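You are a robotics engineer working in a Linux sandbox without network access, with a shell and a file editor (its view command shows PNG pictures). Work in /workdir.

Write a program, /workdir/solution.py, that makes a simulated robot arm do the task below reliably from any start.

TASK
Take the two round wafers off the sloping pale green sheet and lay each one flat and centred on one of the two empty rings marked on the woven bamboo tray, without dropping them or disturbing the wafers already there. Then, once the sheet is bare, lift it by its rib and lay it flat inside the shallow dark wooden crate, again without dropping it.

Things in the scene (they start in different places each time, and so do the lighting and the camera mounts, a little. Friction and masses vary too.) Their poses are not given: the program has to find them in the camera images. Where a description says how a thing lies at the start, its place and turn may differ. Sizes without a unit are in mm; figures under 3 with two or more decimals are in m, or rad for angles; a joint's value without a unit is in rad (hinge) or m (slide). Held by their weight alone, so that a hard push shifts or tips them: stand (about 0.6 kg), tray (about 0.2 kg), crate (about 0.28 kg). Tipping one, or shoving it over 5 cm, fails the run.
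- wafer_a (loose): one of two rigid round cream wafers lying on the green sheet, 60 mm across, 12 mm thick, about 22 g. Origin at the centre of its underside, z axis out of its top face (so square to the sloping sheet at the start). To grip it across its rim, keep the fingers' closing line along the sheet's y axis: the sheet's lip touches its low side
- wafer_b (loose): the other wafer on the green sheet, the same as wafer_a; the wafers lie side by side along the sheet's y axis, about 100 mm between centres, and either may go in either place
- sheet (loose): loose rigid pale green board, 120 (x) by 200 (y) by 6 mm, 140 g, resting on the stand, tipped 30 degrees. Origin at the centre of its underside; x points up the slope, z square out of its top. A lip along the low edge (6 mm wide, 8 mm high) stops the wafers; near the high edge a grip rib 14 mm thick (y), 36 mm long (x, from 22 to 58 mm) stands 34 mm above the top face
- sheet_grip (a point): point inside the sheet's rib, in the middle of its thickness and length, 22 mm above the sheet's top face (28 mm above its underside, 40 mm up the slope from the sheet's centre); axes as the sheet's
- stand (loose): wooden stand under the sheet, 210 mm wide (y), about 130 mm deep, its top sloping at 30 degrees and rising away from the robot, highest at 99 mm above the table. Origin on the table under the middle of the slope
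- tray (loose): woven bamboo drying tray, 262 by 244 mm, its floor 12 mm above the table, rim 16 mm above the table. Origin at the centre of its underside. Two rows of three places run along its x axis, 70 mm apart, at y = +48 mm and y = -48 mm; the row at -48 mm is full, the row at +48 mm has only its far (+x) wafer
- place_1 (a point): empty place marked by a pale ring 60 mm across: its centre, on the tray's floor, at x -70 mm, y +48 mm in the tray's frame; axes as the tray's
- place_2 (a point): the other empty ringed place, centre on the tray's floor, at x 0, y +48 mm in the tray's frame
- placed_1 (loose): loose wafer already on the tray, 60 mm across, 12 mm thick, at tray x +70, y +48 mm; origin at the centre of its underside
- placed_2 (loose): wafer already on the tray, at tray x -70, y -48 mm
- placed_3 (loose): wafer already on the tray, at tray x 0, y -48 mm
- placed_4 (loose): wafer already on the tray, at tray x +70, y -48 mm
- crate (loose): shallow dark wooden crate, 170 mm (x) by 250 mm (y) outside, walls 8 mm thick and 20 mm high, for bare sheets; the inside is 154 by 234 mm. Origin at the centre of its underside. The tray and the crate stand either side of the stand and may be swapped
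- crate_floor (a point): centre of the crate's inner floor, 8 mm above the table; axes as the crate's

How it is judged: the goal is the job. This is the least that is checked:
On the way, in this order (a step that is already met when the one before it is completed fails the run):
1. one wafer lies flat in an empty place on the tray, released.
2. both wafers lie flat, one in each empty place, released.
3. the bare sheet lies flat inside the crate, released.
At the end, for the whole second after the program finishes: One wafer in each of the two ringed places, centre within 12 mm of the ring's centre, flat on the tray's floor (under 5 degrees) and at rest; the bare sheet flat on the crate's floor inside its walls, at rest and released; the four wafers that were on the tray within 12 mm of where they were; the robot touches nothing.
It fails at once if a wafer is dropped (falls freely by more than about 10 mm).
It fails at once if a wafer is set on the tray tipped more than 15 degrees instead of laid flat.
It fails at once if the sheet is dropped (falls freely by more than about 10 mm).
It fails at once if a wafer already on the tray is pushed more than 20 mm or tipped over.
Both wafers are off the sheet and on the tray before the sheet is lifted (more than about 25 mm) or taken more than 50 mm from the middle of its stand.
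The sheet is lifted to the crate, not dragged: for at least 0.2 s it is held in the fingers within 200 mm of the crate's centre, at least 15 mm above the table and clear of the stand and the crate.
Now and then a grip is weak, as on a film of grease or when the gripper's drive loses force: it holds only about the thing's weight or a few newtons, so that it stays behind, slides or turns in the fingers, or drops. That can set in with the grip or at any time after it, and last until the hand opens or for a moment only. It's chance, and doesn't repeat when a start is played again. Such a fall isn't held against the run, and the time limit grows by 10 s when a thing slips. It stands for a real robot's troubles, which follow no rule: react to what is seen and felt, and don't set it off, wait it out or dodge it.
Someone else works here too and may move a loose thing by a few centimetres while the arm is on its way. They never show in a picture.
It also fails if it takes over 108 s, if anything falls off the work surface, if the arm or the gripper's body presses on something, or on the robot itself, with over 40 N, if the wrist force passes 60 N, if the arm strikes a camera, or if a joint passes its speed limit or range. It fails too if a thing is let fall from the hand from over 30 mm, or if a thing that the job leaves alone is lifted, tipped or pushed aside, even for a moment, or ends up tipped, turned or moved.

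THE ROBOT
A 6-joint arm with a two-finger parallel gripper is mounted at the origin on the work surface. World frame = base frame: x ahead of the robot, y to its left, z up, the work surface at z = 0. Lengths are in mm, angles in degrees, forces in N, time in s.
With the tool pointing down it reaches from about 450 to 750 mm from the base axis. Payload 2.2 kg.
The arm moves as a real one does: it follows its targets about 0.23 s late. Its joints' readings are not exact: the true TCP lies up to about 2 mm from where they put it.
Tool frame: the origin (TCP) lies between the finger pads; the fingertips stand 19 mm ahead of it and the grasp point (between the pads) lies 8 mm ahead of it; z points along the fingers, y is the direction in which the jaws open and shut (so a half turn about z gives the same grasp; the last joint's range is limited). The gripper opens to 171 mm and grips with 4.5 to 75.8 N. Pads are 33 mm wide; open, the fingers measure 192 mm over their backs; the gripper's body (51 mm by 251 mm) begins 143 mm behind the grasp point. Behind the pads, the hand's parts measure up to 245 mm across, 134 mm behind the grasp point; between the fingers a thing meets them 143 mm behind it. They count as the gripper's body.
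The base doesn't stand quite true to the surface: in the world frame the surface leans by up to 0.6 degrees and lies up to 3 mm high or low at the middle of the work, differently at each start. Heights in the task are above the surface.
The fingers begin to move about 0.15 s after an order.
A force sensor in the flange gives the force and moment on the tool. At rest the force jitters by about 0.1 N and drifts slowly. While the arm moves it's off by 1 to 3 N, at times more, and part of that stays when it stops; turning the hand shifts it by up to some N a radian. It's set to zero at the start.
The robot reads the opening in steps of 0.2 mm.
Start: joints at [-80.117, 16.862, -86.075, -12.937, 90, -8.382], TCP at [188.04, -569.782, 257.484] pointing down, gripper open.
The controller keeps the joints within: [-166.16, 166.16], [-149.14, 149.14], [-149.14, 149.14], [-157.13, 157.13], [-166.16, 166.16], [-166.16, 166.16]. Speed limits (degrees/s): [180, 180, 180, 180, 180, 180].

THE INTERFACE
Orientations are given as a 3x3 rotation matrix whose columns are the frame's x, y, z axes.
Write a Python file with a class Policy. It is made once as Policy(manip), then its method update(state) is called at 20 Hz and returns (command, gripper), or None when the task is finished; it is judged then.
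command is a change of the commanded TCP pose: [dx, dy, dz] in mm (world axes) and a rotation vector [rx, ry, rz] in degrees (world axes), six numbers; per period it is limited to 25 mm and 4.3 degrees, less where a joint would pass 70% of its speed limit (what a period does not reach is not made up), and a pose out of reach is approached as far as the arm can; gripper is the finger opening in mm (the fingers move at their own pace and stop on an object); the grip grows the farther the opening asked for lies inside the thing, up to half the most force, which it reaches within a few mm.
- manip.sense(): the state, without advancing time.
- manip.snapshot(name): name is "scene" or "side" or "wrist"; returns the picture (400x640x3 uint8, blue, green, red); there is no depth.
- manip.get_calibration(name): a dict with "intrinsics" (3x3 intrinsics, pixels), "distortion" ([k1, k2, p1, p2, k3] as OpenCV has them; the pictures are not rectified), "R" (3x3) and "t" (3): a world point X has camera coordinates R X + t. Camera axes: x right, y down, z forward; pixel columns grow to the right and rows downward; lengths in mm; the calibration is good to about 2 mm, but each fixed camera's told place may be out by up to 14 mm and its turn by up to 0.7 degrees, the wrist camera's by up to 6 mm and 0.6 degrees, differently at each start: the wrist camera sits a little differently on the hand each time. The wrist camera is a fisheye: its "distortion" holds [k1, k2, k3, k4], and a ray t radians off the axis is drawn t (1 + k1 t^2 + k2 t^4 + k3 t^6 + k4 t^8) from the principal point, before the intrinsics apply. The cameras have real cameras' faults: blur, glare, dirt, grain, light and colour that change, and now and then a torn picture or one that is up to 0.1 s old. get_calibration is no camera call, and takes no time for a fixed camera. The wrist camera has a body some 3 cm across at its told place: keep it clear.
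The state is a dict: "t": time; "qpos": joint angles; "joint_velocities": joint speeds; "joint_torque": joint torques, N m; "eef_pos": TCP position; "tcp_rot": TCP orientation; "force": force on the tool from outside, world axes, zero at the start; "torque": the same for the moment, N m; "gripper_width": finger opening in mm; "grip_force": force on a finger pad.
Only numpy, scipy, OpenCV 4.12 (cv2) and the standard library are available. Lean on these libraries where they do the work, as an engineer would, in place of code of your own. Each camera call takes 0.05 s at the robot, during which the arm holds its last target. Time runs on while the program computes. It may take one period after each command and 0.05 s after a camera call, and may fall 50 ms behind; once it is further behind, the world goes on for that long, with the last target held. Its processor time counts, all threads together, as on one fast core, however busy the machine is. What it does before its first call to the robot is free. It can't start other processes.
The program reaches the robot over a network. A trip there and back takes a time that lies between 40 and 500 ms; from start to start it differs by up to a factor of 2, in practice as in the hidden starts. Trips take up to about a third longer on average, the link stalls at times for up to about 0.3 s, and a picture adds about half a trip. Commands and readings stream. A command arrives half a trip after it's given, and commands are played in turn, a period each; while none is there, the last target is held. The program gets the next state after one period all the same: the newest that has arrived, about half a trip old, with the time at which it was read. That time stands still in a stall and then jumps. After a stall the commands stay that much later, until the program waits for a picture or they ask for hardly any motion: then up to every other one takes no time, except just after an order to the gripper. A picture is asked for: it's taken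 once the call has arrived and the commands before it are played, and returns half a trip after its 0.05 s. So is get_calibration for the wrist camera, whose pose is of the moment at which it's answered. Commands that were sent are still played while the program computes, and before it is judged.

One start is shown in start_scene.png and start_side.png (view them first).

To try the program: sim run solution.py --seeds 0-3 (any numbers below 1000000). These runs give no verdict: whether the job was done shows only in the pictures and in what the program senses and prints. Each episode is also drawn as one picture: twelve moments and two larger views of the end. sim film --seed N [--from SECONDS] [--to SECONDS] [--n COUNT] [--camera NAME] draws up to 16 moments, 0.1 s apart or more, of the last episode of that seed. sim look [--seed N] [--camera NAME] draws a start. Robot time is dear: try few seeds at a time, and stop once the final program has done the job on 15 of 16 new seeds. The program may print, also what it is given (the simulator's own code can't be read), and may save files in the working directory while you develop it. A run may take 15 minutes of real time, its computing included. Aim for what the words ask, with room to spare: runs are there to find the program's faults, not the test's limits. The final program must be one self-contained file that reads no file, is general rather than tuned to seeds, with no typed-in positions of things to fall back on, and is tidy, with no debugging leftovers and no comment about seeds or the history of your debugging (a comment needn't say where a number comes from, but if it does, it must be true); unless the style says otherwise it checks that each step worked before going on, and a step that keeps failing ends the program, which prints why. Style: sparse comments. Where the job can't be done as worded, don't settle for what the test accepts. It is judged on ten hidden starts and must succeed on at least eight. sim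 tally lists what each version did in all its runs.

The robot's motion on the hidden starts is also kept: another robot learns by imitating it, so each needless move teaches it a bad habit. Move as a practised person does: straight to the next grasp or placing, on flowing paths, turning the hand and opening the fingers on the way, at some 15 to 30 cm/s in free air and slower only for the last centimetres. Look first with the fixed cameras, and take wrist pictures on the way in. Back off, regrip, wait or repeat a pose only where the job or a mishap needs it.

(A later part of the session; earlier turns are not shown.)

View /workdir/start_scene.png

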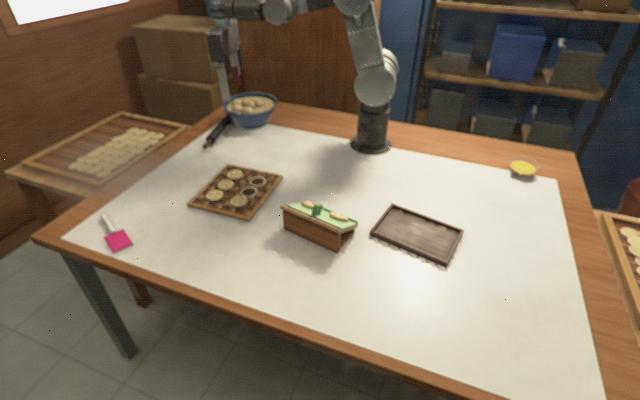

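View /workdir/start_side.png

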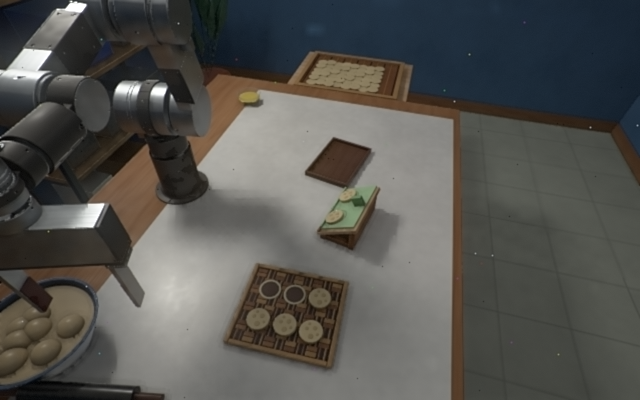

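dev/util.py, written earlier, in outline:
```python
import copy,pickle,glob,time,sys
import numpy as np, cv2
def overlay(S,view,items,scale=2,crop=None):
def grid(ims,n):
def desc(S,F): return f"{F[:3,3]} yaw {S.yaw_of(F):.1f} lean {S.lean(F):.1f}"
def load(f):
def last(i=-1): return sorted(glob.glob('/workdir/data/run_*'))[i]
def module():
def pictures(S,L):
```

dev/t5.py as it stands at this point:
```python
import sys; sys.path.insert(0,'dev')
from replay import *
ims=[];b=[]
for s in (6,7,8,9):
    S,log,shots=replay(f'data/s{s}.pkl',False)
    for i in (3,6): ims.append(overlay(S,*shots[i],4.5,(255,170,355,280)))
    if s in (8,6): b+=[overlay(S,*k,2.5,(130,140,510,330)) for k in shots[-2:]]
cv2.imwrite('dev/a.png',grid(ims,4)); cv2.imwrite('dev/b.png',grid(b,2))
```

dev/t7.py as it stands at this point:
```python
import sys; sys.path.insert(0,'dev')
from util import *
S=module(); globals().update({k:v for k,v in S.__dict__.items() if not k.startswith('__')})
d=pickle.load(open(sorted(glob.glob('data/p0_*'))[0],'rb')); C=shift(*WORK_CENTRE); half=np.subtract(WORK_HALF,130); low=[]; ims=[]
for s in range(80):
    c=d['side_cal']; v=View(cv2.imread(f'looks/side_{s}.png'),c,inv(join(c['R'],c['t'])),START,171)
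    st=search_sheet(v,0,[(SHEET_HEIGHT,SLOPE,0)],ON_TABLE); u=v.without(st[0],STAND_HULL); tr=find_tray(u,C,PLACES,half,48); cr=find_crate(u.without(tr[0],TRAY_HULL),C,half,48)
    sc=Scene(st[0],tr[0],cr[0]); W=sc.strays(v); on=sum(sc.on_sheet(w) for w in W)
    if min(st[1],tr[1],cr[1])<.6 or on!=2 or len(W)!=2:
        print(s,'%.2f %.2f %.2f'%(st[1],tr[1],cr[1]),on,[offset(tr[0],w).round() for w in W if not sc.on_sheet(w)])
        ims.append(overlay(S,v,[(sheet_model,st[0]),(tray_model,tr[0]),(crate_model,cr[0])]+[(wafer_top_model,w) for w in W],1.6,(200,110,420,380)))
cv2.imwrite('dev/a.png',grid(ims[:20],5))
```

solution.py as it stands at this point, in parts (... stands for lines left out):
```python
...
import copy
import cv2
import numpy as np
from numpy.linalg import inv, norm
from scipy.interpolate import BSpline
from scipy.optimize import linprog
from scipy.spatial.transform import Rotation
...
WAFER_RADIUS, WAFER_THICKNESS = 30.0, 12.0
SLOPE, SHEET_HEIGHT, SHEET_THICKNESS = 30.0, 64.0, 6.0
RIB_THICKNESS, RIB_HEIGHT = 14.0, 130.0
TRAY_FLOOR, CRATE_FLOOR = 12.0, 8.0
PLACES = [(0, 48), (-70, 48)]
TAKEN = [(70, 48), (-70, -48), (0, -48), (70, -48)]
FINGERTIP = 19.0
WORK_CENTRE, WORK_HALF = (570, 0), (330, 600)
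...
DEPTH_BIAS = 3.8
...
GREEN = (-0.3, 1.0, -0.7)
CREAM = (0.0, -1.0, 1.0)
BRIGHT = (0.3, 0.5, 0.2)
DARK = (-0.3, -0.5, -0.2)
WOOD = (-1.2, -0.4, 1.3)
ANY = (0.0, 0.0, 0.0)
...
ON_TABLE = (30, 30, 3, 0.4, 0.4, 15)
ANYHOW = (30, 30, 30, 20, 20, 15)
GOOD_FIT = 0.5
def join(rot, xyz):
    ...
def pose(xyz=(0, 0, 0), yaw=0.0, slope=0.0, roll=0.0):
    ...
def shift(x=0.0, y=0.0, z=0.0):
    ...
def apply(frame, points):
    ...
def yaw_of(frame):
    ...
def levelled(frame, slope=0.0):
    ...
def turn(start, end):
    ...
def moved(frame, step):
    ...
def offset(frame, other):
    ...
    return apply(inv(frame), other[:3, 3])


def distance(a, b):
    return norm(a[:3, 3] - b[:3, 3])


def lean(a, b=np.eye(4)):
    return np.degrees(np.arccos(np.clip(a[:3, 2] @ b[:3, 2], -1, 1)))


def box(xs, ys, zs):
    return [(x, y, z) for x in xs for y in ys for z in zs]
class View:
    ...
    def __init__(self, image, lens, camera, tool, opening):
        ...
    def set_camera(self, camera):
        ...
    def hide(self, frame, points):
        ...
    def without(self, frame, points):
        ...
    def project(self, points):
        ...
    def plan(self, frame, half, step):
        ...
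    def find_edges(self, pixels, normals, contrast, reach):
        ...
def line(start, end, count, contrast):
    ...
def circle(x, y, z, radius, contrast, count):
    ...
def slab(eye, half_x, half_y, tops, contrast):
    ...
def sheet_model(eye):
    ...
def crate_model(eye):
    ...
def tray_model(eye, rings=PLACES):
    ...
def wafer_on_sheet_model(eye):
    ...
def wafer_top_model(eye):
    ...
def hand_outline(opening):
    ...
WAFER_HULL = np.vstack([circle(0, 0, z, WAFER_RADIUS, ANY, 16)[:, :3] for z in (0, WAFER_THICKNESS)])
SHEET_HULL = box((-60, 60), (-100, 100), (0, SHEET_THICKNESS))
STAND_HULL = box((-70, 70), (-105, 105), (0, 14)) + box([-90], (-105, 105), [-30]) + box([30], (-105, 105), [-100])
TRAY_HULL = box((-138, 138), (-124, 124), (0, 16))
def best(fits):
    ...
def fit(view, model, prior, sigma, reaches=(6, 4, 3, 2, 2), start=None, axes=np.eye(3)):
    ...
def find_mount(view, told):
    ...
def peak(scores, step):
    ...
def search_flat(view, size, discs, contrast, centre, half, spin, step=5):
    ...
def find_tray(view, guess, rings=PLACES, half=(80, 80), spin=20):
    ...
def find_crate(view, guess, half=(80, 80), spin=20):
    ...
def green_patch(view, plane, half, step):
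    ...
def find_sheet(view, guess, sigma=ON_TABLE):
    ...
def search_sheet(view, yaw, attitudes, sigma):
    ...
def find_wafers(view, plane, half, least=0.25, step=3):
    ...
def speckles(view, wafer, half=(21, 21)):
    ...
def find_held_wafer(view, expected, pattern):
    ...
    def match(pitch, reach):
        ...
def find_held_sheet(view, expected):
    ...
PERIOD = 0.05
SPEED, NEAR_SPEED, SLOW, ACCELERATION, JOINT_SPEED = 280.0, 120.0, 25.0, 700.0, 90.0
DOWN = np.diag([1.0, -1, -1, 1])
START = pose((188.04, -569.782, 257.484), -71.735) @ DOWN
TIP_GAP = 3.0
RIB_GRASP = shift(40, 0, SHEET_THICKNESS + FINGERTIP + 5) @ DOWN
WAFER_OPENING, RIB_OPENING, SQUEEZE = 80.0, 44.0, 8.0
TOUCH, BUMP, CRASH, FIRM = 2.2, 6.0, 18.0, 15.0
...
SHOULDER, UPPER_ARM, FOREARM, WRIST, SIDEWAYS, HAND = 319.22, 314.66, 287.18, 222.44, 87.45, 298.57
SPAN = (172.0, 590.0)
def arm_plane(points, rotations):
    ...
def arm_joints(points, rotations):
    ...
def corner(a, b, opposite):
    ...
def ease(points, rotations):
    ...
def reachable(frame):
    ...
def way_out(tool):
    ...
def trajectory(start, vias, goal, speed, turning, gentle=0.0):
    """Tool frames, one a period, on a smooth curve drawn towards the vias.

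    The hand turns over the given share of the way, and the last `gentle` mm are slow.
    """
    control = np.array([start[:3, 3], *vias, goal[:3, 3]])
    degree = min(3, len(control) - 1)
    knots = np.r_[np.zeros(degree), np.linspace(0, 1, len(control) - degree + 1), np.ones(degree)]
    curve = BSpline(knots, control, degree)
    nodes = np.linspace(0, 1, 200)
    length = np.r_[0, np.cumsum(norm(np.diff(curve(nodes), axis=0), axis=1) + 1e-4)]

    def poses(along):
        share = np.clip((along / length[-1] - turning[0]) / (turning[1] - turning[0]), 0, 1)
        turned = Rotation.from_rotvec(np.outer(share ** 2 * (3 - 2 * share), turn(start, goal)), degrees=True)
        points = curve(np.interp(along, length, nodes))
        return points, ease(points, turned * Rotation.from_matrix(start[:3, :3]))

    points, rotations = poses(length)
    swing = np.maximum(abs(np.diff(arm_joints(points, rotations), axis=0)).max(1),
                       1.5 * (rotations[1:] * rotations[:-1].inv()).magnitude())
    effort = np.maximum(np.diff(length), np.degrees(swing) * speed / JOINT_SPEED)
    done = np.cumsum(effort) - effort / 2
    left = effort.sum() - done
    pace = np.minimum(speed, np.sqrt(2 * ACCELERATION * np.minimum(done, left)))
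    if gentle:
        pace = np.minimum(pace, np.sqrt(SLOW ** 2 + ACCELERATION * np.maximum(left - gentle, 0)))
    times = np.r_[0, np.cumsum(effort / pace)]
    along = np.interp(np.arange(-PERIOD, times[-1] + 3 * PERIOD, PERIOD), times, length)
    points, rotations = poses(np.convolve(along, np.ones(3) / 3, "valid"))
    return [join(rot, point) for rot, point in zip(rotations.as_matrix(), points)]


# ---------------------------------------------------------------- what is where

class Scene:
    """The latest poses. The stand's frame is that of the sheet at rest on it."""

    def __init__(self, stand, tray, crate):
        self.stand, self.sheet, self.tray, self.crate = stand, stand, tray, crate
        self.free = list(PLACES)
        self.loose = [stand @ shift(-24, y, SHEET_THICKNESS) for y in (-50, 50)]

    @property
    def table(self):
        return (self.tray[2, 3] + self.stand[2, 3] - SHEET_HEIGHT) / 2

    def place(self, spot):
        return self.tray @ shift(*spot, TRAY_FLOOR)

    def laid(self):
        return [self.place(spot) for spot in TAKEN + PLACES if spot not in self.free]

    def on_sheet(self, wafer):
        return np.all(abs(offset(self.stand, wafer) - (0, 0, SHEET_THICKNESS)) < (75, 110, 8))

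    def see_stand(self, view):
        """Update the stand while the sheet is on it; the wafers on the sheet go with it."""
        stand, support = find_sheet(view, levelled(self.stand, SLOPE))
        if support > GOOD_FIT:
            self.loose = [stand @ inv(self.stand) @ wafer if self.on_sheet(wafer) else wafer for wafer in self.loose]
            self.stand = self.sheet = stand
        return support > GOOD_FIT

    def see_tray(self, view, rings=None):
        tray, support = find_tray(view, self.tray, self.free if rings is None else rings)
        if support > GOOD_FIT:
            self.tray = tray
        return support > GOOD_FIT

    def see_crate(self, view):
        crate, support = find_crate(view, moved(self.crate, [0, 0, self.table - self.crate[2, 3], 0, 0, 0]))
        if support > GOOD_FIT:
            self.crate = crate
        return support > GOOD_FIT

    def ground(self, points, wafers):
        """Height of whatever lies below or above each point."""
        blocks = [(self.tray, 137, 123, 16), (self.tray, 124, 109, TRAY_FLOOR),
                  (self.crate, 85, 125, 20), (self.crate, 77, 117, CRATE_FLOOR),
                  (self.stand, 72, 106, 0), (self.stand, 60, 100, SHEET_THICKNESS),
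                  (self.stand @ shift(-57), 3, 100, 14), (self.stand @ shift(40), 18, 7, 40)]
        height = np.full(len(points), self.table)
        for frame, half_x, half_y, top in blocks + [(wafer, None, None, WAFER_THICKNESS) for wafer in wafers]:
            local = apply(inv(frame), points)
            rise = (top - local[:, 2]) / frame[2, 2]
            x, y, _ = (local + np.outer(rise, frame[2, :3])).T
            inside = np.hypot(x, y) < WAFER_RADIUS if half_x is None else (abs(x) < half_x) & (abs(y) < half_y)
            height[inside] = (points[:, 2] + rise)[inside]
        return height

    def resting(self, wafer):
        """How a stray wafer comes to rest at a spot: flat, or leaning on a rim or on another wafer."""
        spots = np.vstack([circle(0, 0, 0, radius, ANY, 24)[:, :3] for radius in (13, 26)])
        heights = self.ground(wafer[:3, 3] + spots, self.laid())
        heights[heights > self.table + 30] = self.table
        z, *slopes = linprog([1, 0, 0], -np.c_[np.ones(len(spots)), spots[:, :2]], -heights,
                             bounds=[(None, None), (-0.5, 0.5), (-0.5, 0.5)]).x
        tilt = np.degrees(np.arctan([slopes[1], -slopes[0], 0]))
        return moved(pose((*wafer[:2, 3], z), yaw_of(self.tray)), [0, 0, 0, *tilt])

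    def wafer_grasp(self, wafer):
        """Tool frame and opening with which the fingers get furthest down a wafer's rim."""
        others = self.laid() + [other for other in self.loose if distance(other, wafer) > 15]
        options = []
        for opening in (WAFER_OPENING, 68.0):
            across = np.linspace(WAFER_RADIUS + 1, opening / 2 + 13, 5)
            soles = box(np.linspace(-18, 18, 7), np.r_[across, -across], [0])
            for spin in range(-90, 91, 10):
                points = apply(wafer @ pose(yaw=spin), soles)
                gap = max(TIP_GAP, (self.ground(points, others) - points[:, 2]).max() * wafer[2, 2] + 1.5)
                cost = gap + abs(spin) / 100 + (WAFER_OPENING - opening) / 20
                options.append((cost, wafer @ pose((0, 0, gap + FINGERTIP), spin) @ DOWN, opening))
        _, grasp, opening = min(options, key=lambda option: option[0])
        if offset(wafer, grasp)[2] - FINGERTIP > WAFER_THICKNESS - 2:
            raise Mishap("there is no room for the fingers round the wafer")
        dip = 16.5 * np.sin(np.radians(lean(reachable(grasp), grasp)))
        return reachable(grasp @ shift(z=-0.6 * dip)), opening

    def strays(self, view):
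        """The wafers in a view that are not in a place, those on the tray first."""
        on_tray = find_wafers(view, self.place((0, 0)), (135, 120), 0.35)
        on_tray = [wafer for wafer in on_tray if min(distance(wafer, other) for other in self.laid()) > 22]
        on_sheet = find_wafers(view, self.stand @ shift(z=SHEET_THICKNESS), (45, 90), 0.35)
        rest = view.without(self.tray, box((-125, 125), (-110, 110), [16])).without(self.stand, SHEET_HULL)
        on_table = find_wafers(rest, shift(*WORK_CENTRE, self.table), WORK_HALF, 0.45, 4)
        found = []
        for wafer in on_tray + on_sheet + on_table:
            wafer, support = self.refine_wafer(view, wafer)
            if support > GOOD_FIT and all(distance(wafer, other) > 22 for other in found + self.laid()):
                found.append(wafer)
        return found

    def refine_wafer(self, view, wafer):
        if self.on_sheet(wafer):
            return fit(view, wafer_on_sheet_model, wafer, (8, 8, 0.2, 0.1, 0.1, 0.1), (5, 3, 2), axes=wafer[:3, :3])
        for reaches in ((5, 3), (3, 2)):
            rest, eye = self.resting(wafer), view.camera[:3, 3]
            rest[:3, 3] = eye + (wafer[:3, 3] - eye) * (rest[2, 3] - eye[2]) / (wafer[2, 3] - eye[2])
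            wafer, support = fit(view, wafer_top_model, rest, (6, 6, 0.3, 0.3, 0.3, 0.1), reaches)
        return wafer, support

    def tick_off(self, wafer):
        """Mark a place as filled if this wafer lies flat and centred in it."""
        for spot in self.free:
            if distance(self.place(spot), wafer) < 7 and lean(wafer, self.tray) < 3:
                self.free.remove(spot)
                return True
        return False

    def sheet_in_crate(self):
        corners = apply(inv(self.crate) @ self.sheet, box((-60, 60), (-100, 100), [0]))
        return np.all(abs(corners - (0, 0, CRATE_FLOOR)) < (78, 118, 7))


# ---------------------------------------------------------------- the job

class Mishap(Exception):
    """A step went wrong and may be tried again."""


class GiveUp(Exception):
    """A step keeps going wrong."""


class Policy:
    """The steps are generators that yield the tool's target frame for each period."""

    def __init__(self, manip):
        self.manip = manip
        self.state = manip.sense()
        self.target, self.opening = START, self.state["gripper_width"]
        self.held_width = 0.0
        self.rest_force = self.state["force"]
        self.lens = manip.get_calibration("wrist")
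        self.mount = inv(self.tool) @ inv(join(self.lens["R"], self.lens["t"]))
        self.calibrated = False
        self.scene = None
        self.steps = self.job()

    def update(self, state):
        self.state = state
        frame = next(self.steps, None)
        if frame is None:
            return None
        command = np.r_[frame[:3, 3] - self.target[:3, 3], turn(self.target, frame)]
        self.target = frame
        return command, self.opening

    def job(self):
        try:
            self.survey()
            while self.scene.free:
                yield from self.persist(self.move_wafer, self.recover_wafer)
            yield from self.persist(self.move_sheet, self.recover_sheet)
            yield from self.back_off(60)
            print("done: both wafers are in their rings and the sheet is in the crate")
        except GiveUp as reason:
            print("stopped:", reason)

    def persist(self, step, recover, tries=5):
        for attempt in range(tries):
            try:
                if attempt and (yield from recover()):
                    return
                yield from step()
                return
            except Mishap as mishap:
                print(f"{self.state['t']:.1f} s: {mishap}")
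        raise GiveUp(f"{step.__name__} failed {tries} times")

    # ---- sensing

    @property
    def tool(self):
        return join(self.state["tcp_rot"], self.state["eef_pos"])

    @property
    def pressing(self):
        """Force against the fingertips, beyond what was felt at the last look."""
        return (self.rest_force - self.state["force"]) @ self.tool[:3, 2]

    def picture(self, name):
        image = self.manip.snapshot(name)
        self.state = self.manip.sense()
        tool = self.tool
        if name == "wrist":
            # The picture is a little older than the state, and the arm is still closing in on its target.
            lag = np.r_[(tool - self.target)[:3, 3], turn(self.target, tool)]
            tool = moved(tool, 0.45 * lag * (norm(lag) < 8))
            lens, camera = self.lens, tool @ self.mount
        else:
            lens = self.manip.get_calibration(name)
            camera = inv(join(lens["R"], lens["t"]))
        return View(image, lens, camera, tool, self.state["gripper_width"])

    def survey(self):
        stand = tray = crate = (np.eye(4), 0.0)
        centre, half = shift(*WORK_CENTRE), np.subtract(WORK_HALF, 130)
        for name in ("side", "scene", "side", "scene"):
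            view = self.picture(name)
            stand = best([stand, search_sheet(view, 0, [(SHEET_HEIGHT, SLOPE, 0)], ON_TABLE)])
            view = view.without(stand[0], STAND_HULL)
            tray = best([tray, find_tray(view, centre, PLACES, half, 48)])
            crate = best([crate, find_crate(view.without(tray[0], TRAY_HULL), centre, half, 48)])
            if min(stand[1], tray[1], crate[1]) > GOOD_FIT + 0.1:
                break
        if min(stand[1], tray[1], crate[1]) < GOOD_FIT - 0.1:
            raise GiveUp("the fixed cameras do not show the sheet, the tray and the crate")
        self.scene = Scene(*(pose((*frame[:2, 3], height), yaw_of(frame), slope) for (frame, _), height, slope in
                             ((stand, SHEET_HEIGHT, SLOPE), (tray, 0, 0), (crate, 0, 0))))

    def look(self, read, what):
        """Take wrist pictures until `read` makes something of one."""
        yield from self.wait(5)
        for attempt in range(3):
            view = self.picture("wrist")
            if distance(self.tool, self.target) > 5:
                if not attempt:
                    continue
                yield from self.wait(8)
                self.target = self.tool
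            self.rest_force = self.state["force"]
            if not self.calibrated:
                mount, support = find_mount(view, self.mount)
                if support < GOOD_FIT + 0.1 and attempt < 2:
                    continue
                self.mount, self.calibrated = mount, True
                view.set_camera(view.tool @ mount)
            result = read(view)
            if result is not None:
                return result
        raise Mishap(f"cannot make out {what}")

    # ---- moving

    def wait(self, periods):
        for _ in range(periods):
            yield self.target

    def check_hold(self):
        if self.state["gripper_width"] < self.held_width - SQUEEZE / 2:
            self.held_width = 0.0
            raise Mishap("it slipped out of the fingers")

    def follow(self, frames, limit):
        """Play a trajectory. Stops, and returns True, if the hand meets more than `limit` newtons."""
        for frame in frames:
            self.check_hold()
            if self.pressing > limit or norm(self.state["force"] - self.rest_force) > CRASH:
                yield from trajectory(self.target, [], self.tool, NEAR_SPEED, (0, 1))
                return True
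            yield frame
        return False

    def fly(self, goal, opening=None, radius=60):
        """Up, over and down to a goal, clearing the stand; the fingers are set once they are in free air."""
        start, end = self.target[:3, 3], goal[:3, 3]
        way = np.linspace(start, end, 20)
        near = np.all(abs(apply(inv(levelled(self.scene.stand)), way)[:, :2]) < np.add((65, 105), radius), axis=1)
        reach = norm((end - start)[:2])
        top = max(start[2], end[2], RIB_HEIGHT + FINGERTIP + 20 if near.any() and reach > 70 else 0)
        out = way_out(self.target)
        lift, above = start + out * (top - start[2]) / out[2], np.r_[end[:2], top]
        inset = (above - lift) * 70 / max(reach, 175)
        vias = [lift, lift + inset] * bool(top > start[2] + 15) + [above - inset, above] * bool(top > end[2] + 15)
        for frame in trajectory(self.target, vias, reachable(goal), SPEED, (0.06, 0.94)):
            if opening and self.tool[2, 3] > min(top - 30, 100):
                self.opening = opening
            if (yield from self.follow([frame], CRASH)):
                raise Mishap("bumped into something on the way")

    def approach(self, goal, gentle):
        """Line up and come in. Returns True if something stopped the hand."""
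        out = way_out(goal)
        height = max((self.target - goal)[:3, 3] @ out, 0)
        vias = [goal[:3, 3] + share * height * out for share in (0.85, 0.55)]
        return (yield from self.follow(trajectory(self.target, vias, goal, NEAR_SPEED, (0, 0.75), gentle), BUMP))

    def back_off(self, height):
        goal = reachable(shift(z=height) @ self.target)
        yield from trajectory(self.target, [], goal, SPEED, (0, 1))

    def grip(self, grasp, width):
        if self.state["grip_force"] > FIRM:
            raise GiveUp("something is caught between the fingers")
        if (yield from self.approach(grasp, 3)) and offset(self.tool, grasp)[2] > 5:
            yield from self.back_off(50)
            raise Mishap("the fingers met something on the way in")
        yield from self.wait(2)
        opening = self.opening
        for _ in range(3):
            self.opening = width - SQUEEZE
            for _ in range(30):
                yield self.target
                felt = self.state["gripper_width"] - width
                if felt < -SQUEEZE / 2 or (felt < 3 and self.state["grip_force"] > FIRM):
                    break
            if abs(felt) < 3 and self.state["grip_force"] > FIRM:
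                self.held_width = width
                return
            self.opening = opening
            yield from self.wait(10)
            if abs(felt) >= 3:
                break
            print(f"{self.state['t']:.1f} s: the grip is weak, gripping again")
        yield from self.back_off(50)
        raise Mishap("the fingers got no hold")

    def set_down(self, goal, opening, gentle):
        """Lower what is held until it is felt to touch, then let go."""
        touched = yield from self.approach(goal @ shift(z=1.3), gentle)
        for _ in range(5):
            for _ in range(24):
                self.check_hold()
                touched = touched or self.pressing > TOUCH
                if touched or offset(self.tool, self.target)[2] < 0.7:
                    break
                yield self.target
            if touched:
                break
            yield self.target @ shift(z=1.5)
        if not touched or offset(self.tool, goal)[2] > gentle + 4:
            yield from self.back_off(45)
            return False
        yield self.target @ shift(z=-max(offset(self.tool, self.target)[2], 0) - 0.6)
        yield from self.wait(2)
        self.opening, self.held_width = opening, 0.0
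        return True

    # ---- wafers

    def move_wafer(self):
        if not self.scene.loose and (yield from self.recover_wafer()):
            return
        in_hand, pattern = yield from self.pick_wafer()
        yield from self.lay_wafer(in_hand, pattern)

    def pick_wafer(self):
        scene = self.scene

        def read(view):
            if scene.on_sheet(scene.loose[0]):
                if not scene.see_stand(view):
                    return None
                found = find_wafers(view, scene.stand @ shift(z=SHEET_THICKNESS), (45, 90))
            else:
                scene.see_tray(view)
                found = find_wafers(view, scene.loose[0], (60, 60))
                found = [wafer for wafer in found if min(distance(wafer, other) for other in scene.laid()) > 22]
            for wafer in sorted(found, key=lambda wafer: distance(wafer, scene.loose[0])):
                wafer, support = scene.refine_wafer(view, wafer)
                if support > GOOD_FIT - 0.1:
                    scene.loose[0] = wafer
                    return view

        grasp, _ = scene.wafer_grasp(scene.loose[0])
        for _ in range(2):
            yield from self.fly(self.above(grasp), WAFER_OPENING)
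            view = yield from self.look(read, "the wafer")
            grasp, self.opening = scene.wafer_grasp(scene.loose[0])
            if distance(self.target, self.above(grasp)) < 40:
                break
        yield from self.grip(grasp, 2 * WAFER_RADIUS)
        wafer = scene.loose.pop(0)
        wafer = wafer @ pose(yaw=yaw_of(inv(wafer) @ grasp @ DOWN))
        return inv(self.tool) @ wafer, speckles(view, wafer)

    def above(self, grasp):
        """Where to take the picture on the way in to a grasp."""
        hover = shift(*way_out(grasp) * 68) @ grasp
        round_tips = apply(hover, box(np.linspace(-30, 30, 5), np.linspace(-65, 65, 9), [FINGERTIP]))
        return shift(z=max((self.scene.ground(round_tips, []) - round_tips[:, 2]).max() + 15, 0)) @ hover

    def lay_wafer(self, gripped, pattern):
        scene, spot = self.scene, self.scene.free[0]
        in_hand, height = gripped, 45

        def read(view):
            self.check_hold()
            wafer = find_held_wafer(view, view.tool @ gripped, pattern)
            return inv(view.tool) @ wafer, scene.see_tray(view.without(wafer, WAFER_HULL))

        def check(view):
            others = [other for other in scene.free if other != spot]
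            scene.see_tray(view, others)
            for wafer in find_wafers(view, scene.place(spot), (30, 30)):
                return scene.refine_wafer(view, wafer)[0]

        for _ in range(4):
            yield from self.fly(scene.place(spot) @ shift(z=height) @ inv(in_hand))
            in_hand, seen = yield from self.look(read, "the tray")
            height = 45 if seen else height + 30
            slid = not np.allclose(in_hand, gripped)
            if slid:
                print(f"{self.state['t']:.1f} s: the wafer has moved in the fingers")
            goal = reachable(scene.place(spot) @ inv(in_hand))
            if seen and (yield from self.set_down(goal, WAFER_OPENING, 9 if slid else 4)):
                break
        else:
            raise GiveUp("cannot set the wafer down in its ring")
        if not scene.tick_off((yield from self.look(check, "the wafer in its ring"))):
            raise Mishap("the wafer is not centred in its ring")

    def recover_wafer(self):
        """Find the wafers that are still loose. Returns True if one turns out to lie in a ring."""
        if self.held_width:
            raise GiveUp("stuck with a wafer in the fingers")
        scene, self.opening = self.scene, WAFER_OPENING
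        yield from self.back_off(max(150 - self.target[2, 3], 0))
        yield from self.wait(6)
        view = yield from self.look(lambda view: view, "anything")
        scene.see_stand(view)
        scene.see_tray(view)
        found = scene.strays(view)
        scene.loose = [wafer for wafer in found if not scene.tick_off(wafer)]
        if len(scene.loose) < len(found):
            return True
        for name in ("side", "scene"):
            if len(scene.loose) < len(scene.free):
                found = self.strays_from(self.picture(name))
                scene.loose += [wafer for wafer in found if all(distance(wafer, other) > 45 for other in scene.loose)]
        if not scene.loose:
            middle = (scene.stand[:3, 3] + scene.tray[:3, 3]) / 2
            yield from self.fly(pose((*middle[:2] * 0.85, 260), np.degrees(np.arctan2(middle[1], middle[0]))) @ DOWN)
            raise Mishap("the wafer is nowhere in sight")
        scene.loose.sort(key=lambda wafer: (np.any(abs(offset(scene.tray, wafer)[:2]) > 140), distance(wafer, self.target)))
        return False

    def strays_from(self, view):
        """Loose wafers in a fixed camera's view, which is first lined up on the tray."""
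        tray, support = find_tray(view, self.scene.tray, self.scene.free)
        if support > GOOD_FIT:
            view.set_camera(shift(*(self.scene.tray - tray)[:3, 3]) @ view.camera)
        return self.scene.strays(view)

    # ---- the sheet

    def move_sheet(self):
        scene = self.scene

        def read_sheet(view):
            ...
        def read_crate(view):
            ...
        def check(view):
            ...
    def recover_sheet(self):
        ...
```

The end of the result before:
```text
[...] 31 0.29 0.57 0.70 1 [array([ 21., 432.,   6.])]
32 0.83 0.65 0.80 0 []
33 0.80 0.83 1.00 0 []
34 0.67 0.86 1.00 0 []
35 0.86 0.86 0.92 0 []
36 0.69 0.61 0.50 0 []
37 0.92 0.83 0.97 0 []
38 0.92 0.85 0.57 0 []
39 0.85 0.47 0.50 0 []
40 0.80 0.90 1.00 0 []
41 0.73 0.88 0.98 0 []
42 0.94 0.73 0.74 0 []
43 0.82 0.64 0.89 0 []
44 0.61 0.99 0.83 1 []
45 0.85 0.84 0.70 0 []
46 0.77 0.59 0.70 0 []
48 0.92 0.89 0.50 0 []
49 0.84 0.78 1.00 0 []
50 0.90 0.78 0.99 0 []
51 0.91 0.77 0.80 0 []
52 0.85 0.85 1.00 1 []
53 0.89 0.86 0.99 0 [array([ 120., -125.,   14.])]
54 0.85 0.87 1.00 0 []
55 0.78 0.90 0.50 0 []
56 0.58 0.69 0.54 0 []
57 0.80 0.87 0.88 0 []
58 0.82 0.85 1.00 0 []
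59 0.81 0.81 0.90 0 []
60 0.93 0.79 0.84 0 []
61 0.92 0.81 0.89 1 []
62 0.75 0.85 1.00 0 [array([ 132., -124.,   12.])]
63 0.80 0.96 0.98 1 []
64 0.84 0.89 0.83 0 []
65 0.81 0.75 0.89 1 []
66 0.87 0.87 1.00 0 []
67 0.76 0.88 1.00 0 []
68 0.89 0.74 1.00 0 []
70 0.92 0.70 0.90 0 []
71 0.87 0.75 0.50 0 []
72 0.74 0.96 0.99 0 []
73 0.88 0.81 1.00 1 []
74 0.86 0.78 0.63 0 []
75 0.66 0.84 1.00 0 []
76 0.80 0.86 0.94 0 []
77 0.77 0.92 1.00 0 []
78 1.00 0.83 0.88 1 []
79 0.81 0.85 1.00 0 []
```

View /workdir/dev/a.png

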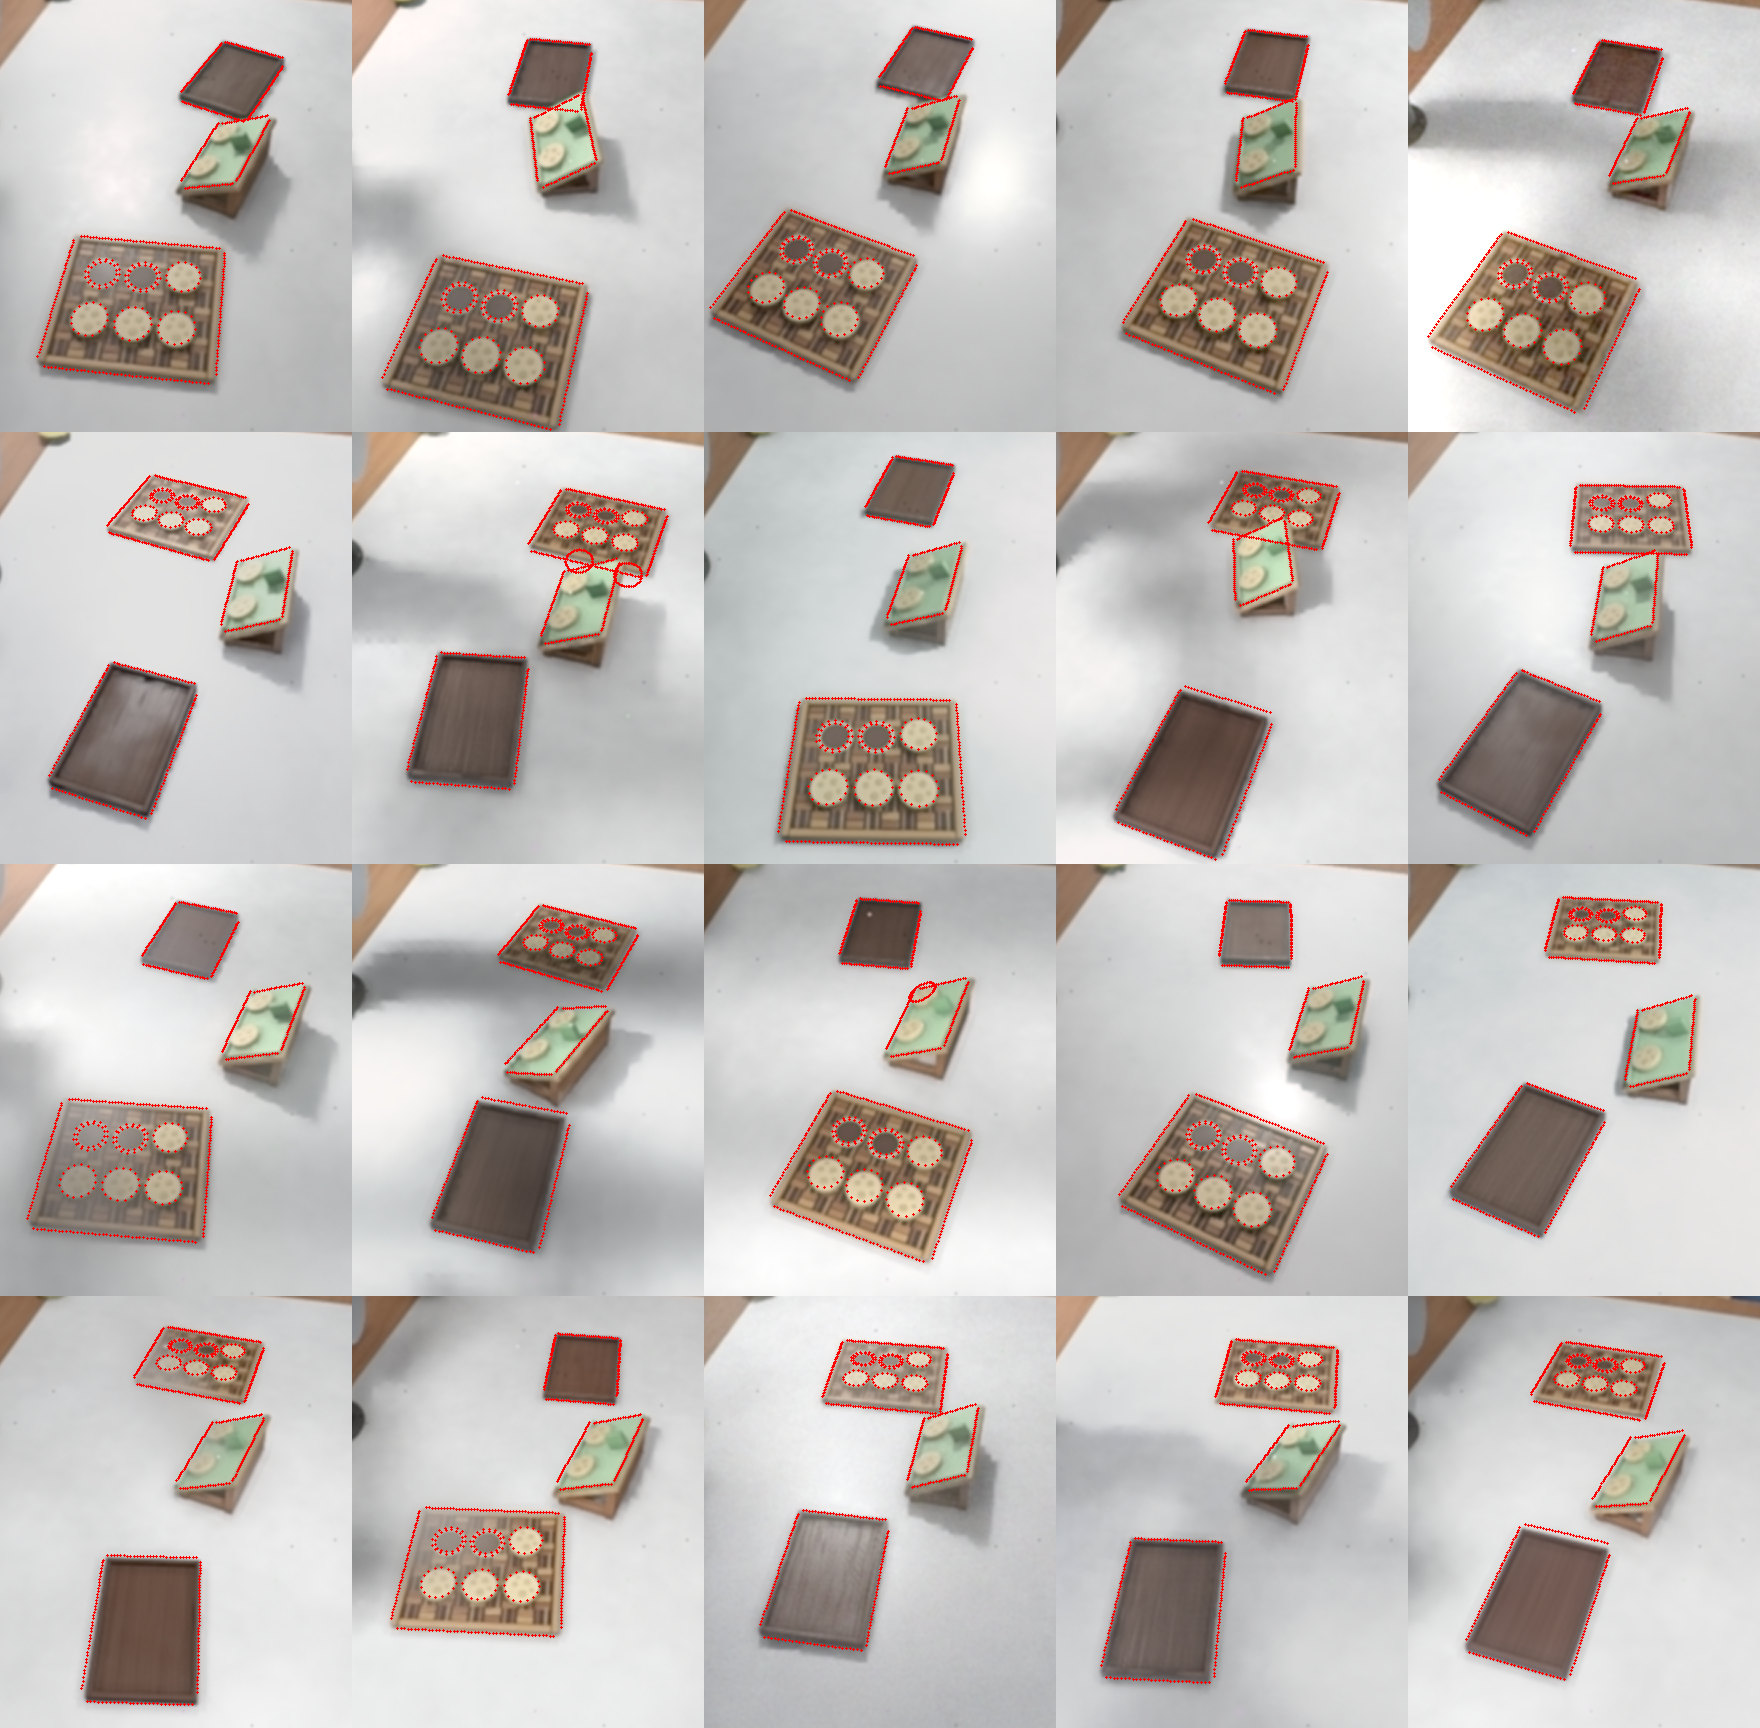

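```bash
cd /workdir; python3 - <<'E'
s=open('solution.py').read()
def R(a,b):
    global s
    assert s.count(a)==1,a
    s=s.replace(a,b)
R("crate[1]) < GOOD_FIT - 0.1:","crate[1]) < GOOD_FIT / 2:")
a=s.index("    def strays(self"); b=s.index("    def refine_wafer")
s=s[:a]+'''    def strays(self, view):
        """The wafers in a view that have not been ticked off."""
        rest = view.without(self.tray, box((-125, 125), (-110, 110), [16])).without(self.stand, SHEET_HULL)
        found = []
        for wafer in (find_wafers(view, self.place((0, 0)), (135, 120), 0.35)
                      + find_wafers(view, self.stand @ shift(z=SHEET_THICKNESS), (45, 90), 0.35)
                      + find_wafers(rest, shift(*WORK_CENTRE, self.table), WORK_HALF, 0.45, 4)):
            if apart(wafer, self.laid()):
                wafer, support = self.refine_wafer(view, wafer)
                if support > GOOD_FIT and apart(wafer, found + self.laid()):
                    found.append(wafer)
        return found

    def far_strays(self, view):
        """The wafers on the open table in a fixed camera's view, which is first lined up on the tray."""
        tray, support = find_tray(view, self.tray, self.free)
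        if support > GOOD_FIT:
            view.set_camera(shift(*(self.tray - tray)[:3, 3]) @ view.camera)
        view = view.without(self.tray, 1.06 * np.array(TRAY_HULL)).without(self.stand, 1.12 * np.array(STAND_HULL))
        return self.strays(view)

'''+s[b:]
R('''def lean(a''','''def apart(frame, others, least=22):
    return all(distance(frame, other) > least for other in others)


def lean(a''')
R("[wafer for wafer in found if min(distance(wafer, other) for other in scene.laid()) > 22]","[wafer for wafer in found if apart(wafer, scene.laid())]")
a=s.index("    def strays_from"); b=s.index("    # ---- the sheet")
s=s[:a]+s[b:]
a=s.index("        found = scene.strays(view)"); b=s.index("        if not scene.loose:\n            middle")
s=s[:a]+'''        seen = scene.strays(view)
        found = [wafer for wafer in seen if not scene.tick_off(wafer)]
        scene.loose = found + [wafer for wafer in scene.loose if apart(wafer, seen, 45)]
        if len(found) < len(seen):
            return True
        for name in ("side", "scene"):
            if len(scene.loose) < len(scene.free):
                scene.loose += [wafer for wafer in scene.far_strays(self.picture(name)) if apart(wafer, scene.loose, 45)]
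'''+s[b:]
a=s.index("        grasp, _ = scene.wafer_grasp"); b=s.index("        wafer = wafer @ pose(yaw=")
s=s[:a]+'''        try:
            grasp, _ = scene.wafer_grasp(scene.loose[0])
            for _ in range(2):
                yield from self.fly(self.above(grasp), WAFER_OPENING)
                view = yield from self.look(read, "the wafer")
                grasp, self.opening = scene.wafer_grasp(scene.loose[0])
                if distance(self.target, self.above(grasp)) < 40:
                    break
        finally:
            wafer = scene.loose.pop(0)
        yield from self.grip(grasp, 2 * WAFER_RADIUS)
'''+s[b:]
open('solution.py','w').write(s)
E
sed -i 's/W=sc.strays(v)/W=sc.far_strays(v)/; s/if min(st.*/if W:/' dev/t7.py; sed -i 's/^cv2.imwrite.*//' dev/t7.py; python3 dev/t7.py
cat > dev/t8.py <<'E'
import sys; sys.path.insert(0,'dev')
from util import *
S=module(); globals().update({k:v for k,v in S.__dict__.items() if not k.startswith('__')})
for s in (3,6,7,8,9,10,11):
    L=load(f'data/s{s}.pkl'); P,told,mk=pictures(S,L); v=mk(P[0]); C=shift(*WORK_CENTRE); half=np.subtract(WORK_HALF,130)
    st=search_sheet(v,0,[(SHEET_HEIGHT,SLOPE,0)],ON_TABLE); u=v.without(st[0],STAND_HULL); tr=find_tray(u,C,PLACES,half,48); cr=find_crate(u.without(tr[0],TRAY_HULL),C,half,48)
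    sc=Scene(st[0],tr[0],cr[0]); M=find_mount(mk(P[1]),told)[0]
    for k in P[1:]:
        if k[2]['gripper_width']<70: continue
        v=mk(k,M); t=time.time(); sc.see_stand(v); sc.see_tray(v); W=sc.strays(v)
        print(s,'%.1f'%k[2]['t'],'sheet',sum(sc.on_sheet(w) for w in W),[offset(sc.tray,w).round().astype(int).tolist() for w in W if not sc.on_sheet(w)],'%.2f'%(time.time()-t))
E
python3 dev/t8.py
```

```text
31 0.29 0.57 0.70 0 [array([ 21., 434.,   6.])]
3 3.9 sheet 2 [] 0.09
3 10.8 sheet 0 [[4, 46, 12]] 0.09
3 13.4 sheet 1 [[3, 49, 12]] 0.11
3 13.8 sheet 1 [[3, 49, 12]] 0.11
3 20.5 sheet 0 [[4, 46, 12], [-65, 46, 12]] 0.10
6 4.1 sheet 1 [] 0.09
6 4.5 sheet 1 [] 0.09
6 11.2 sheet 1 [[5, 49, 12], [-87, 93, 14]] 0.14
6 13.9 sheet 1 [] 0.09
6 20.4 sheet 0 [[-62, 51, 12], [5, 50, 12]] 0.12
6 22.2 sheet 0 [[-67, 48, 12], [5, 50, 12]] 0.11
7 3.9 sheet 2 [] 0.09
7 4.2 sheet 2 [] 0.09
7 10.3 sheet 0 [[3, 45, 12]] 0.11
7 13.3 sheet 1 [[3, 48, 12]] 0.10
7 20.3 sheet 0 [[-65, 46, 12], [2, 45, 12]] 0.11
8 4.0 sheet 2 [] 0.09
8 4.4 sheet 2 [] 0.09
8 11.0 sheet 1 [[4, 50, 12]] 0.12
8 13.5 sheet 1 [[3, 49, 12]] 0.11
8 13.7 sheet 1 [[3, 49, 12]] 0.11
8 20.1 sheet 0 [[-68, 49, 12], [3, 50, 12]] 0.11
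9 3.9 sheet 2 [] 0.09
9 11.1 sheet 1 [[4, 48, 12], [-74, -309, 20]] 0.13
9 13.8 sheet 1 [[2, 47, 12], [-67, 82, 12]] 0.11
9 21.2 sheet 0 [[-65, 48, 12], [2, 48, 12]] 0.13
10 4.2 sheet 2 [] 0.10
10 8.1 sheet 2 [] 0.09
10 9.9 sheet 2 [] 0.09
10 15.8 sheet 1 [[-1, 46, 12]] 0.10
10 18.7 sheet 1 [] 0.10
10 23.0 sheet 0 [[-1, 48, 12], [104, 251, -1]] 0.11
10 24.8 sheet 0 [[1, 49, 12], [106, 253, 1]] 0.11
10 31.0 sheet 0 [[0, 46, 12], [-69, 46, 12]] 0.10
11 3.6 sheet 2 [] 0.09
11 8.7 sheet 1 [[32, -155, 3]] 0.10
11 11.3 sheet 1 [[30, -158, 4]] 0.10
11 17.3 sheet 1 [[0, 49, 12]] 0.10
11 20.0 sheet 1 [] 0.11
11 20.3 sheet 1 [] 0.10
11 23.6 sheet 1 [] 0.09
11 24.7 sheet 1 [] 0.10
11 31.1 sheet 0 [[-71, 48, 12], [0, 49, 12]] 0.10
```

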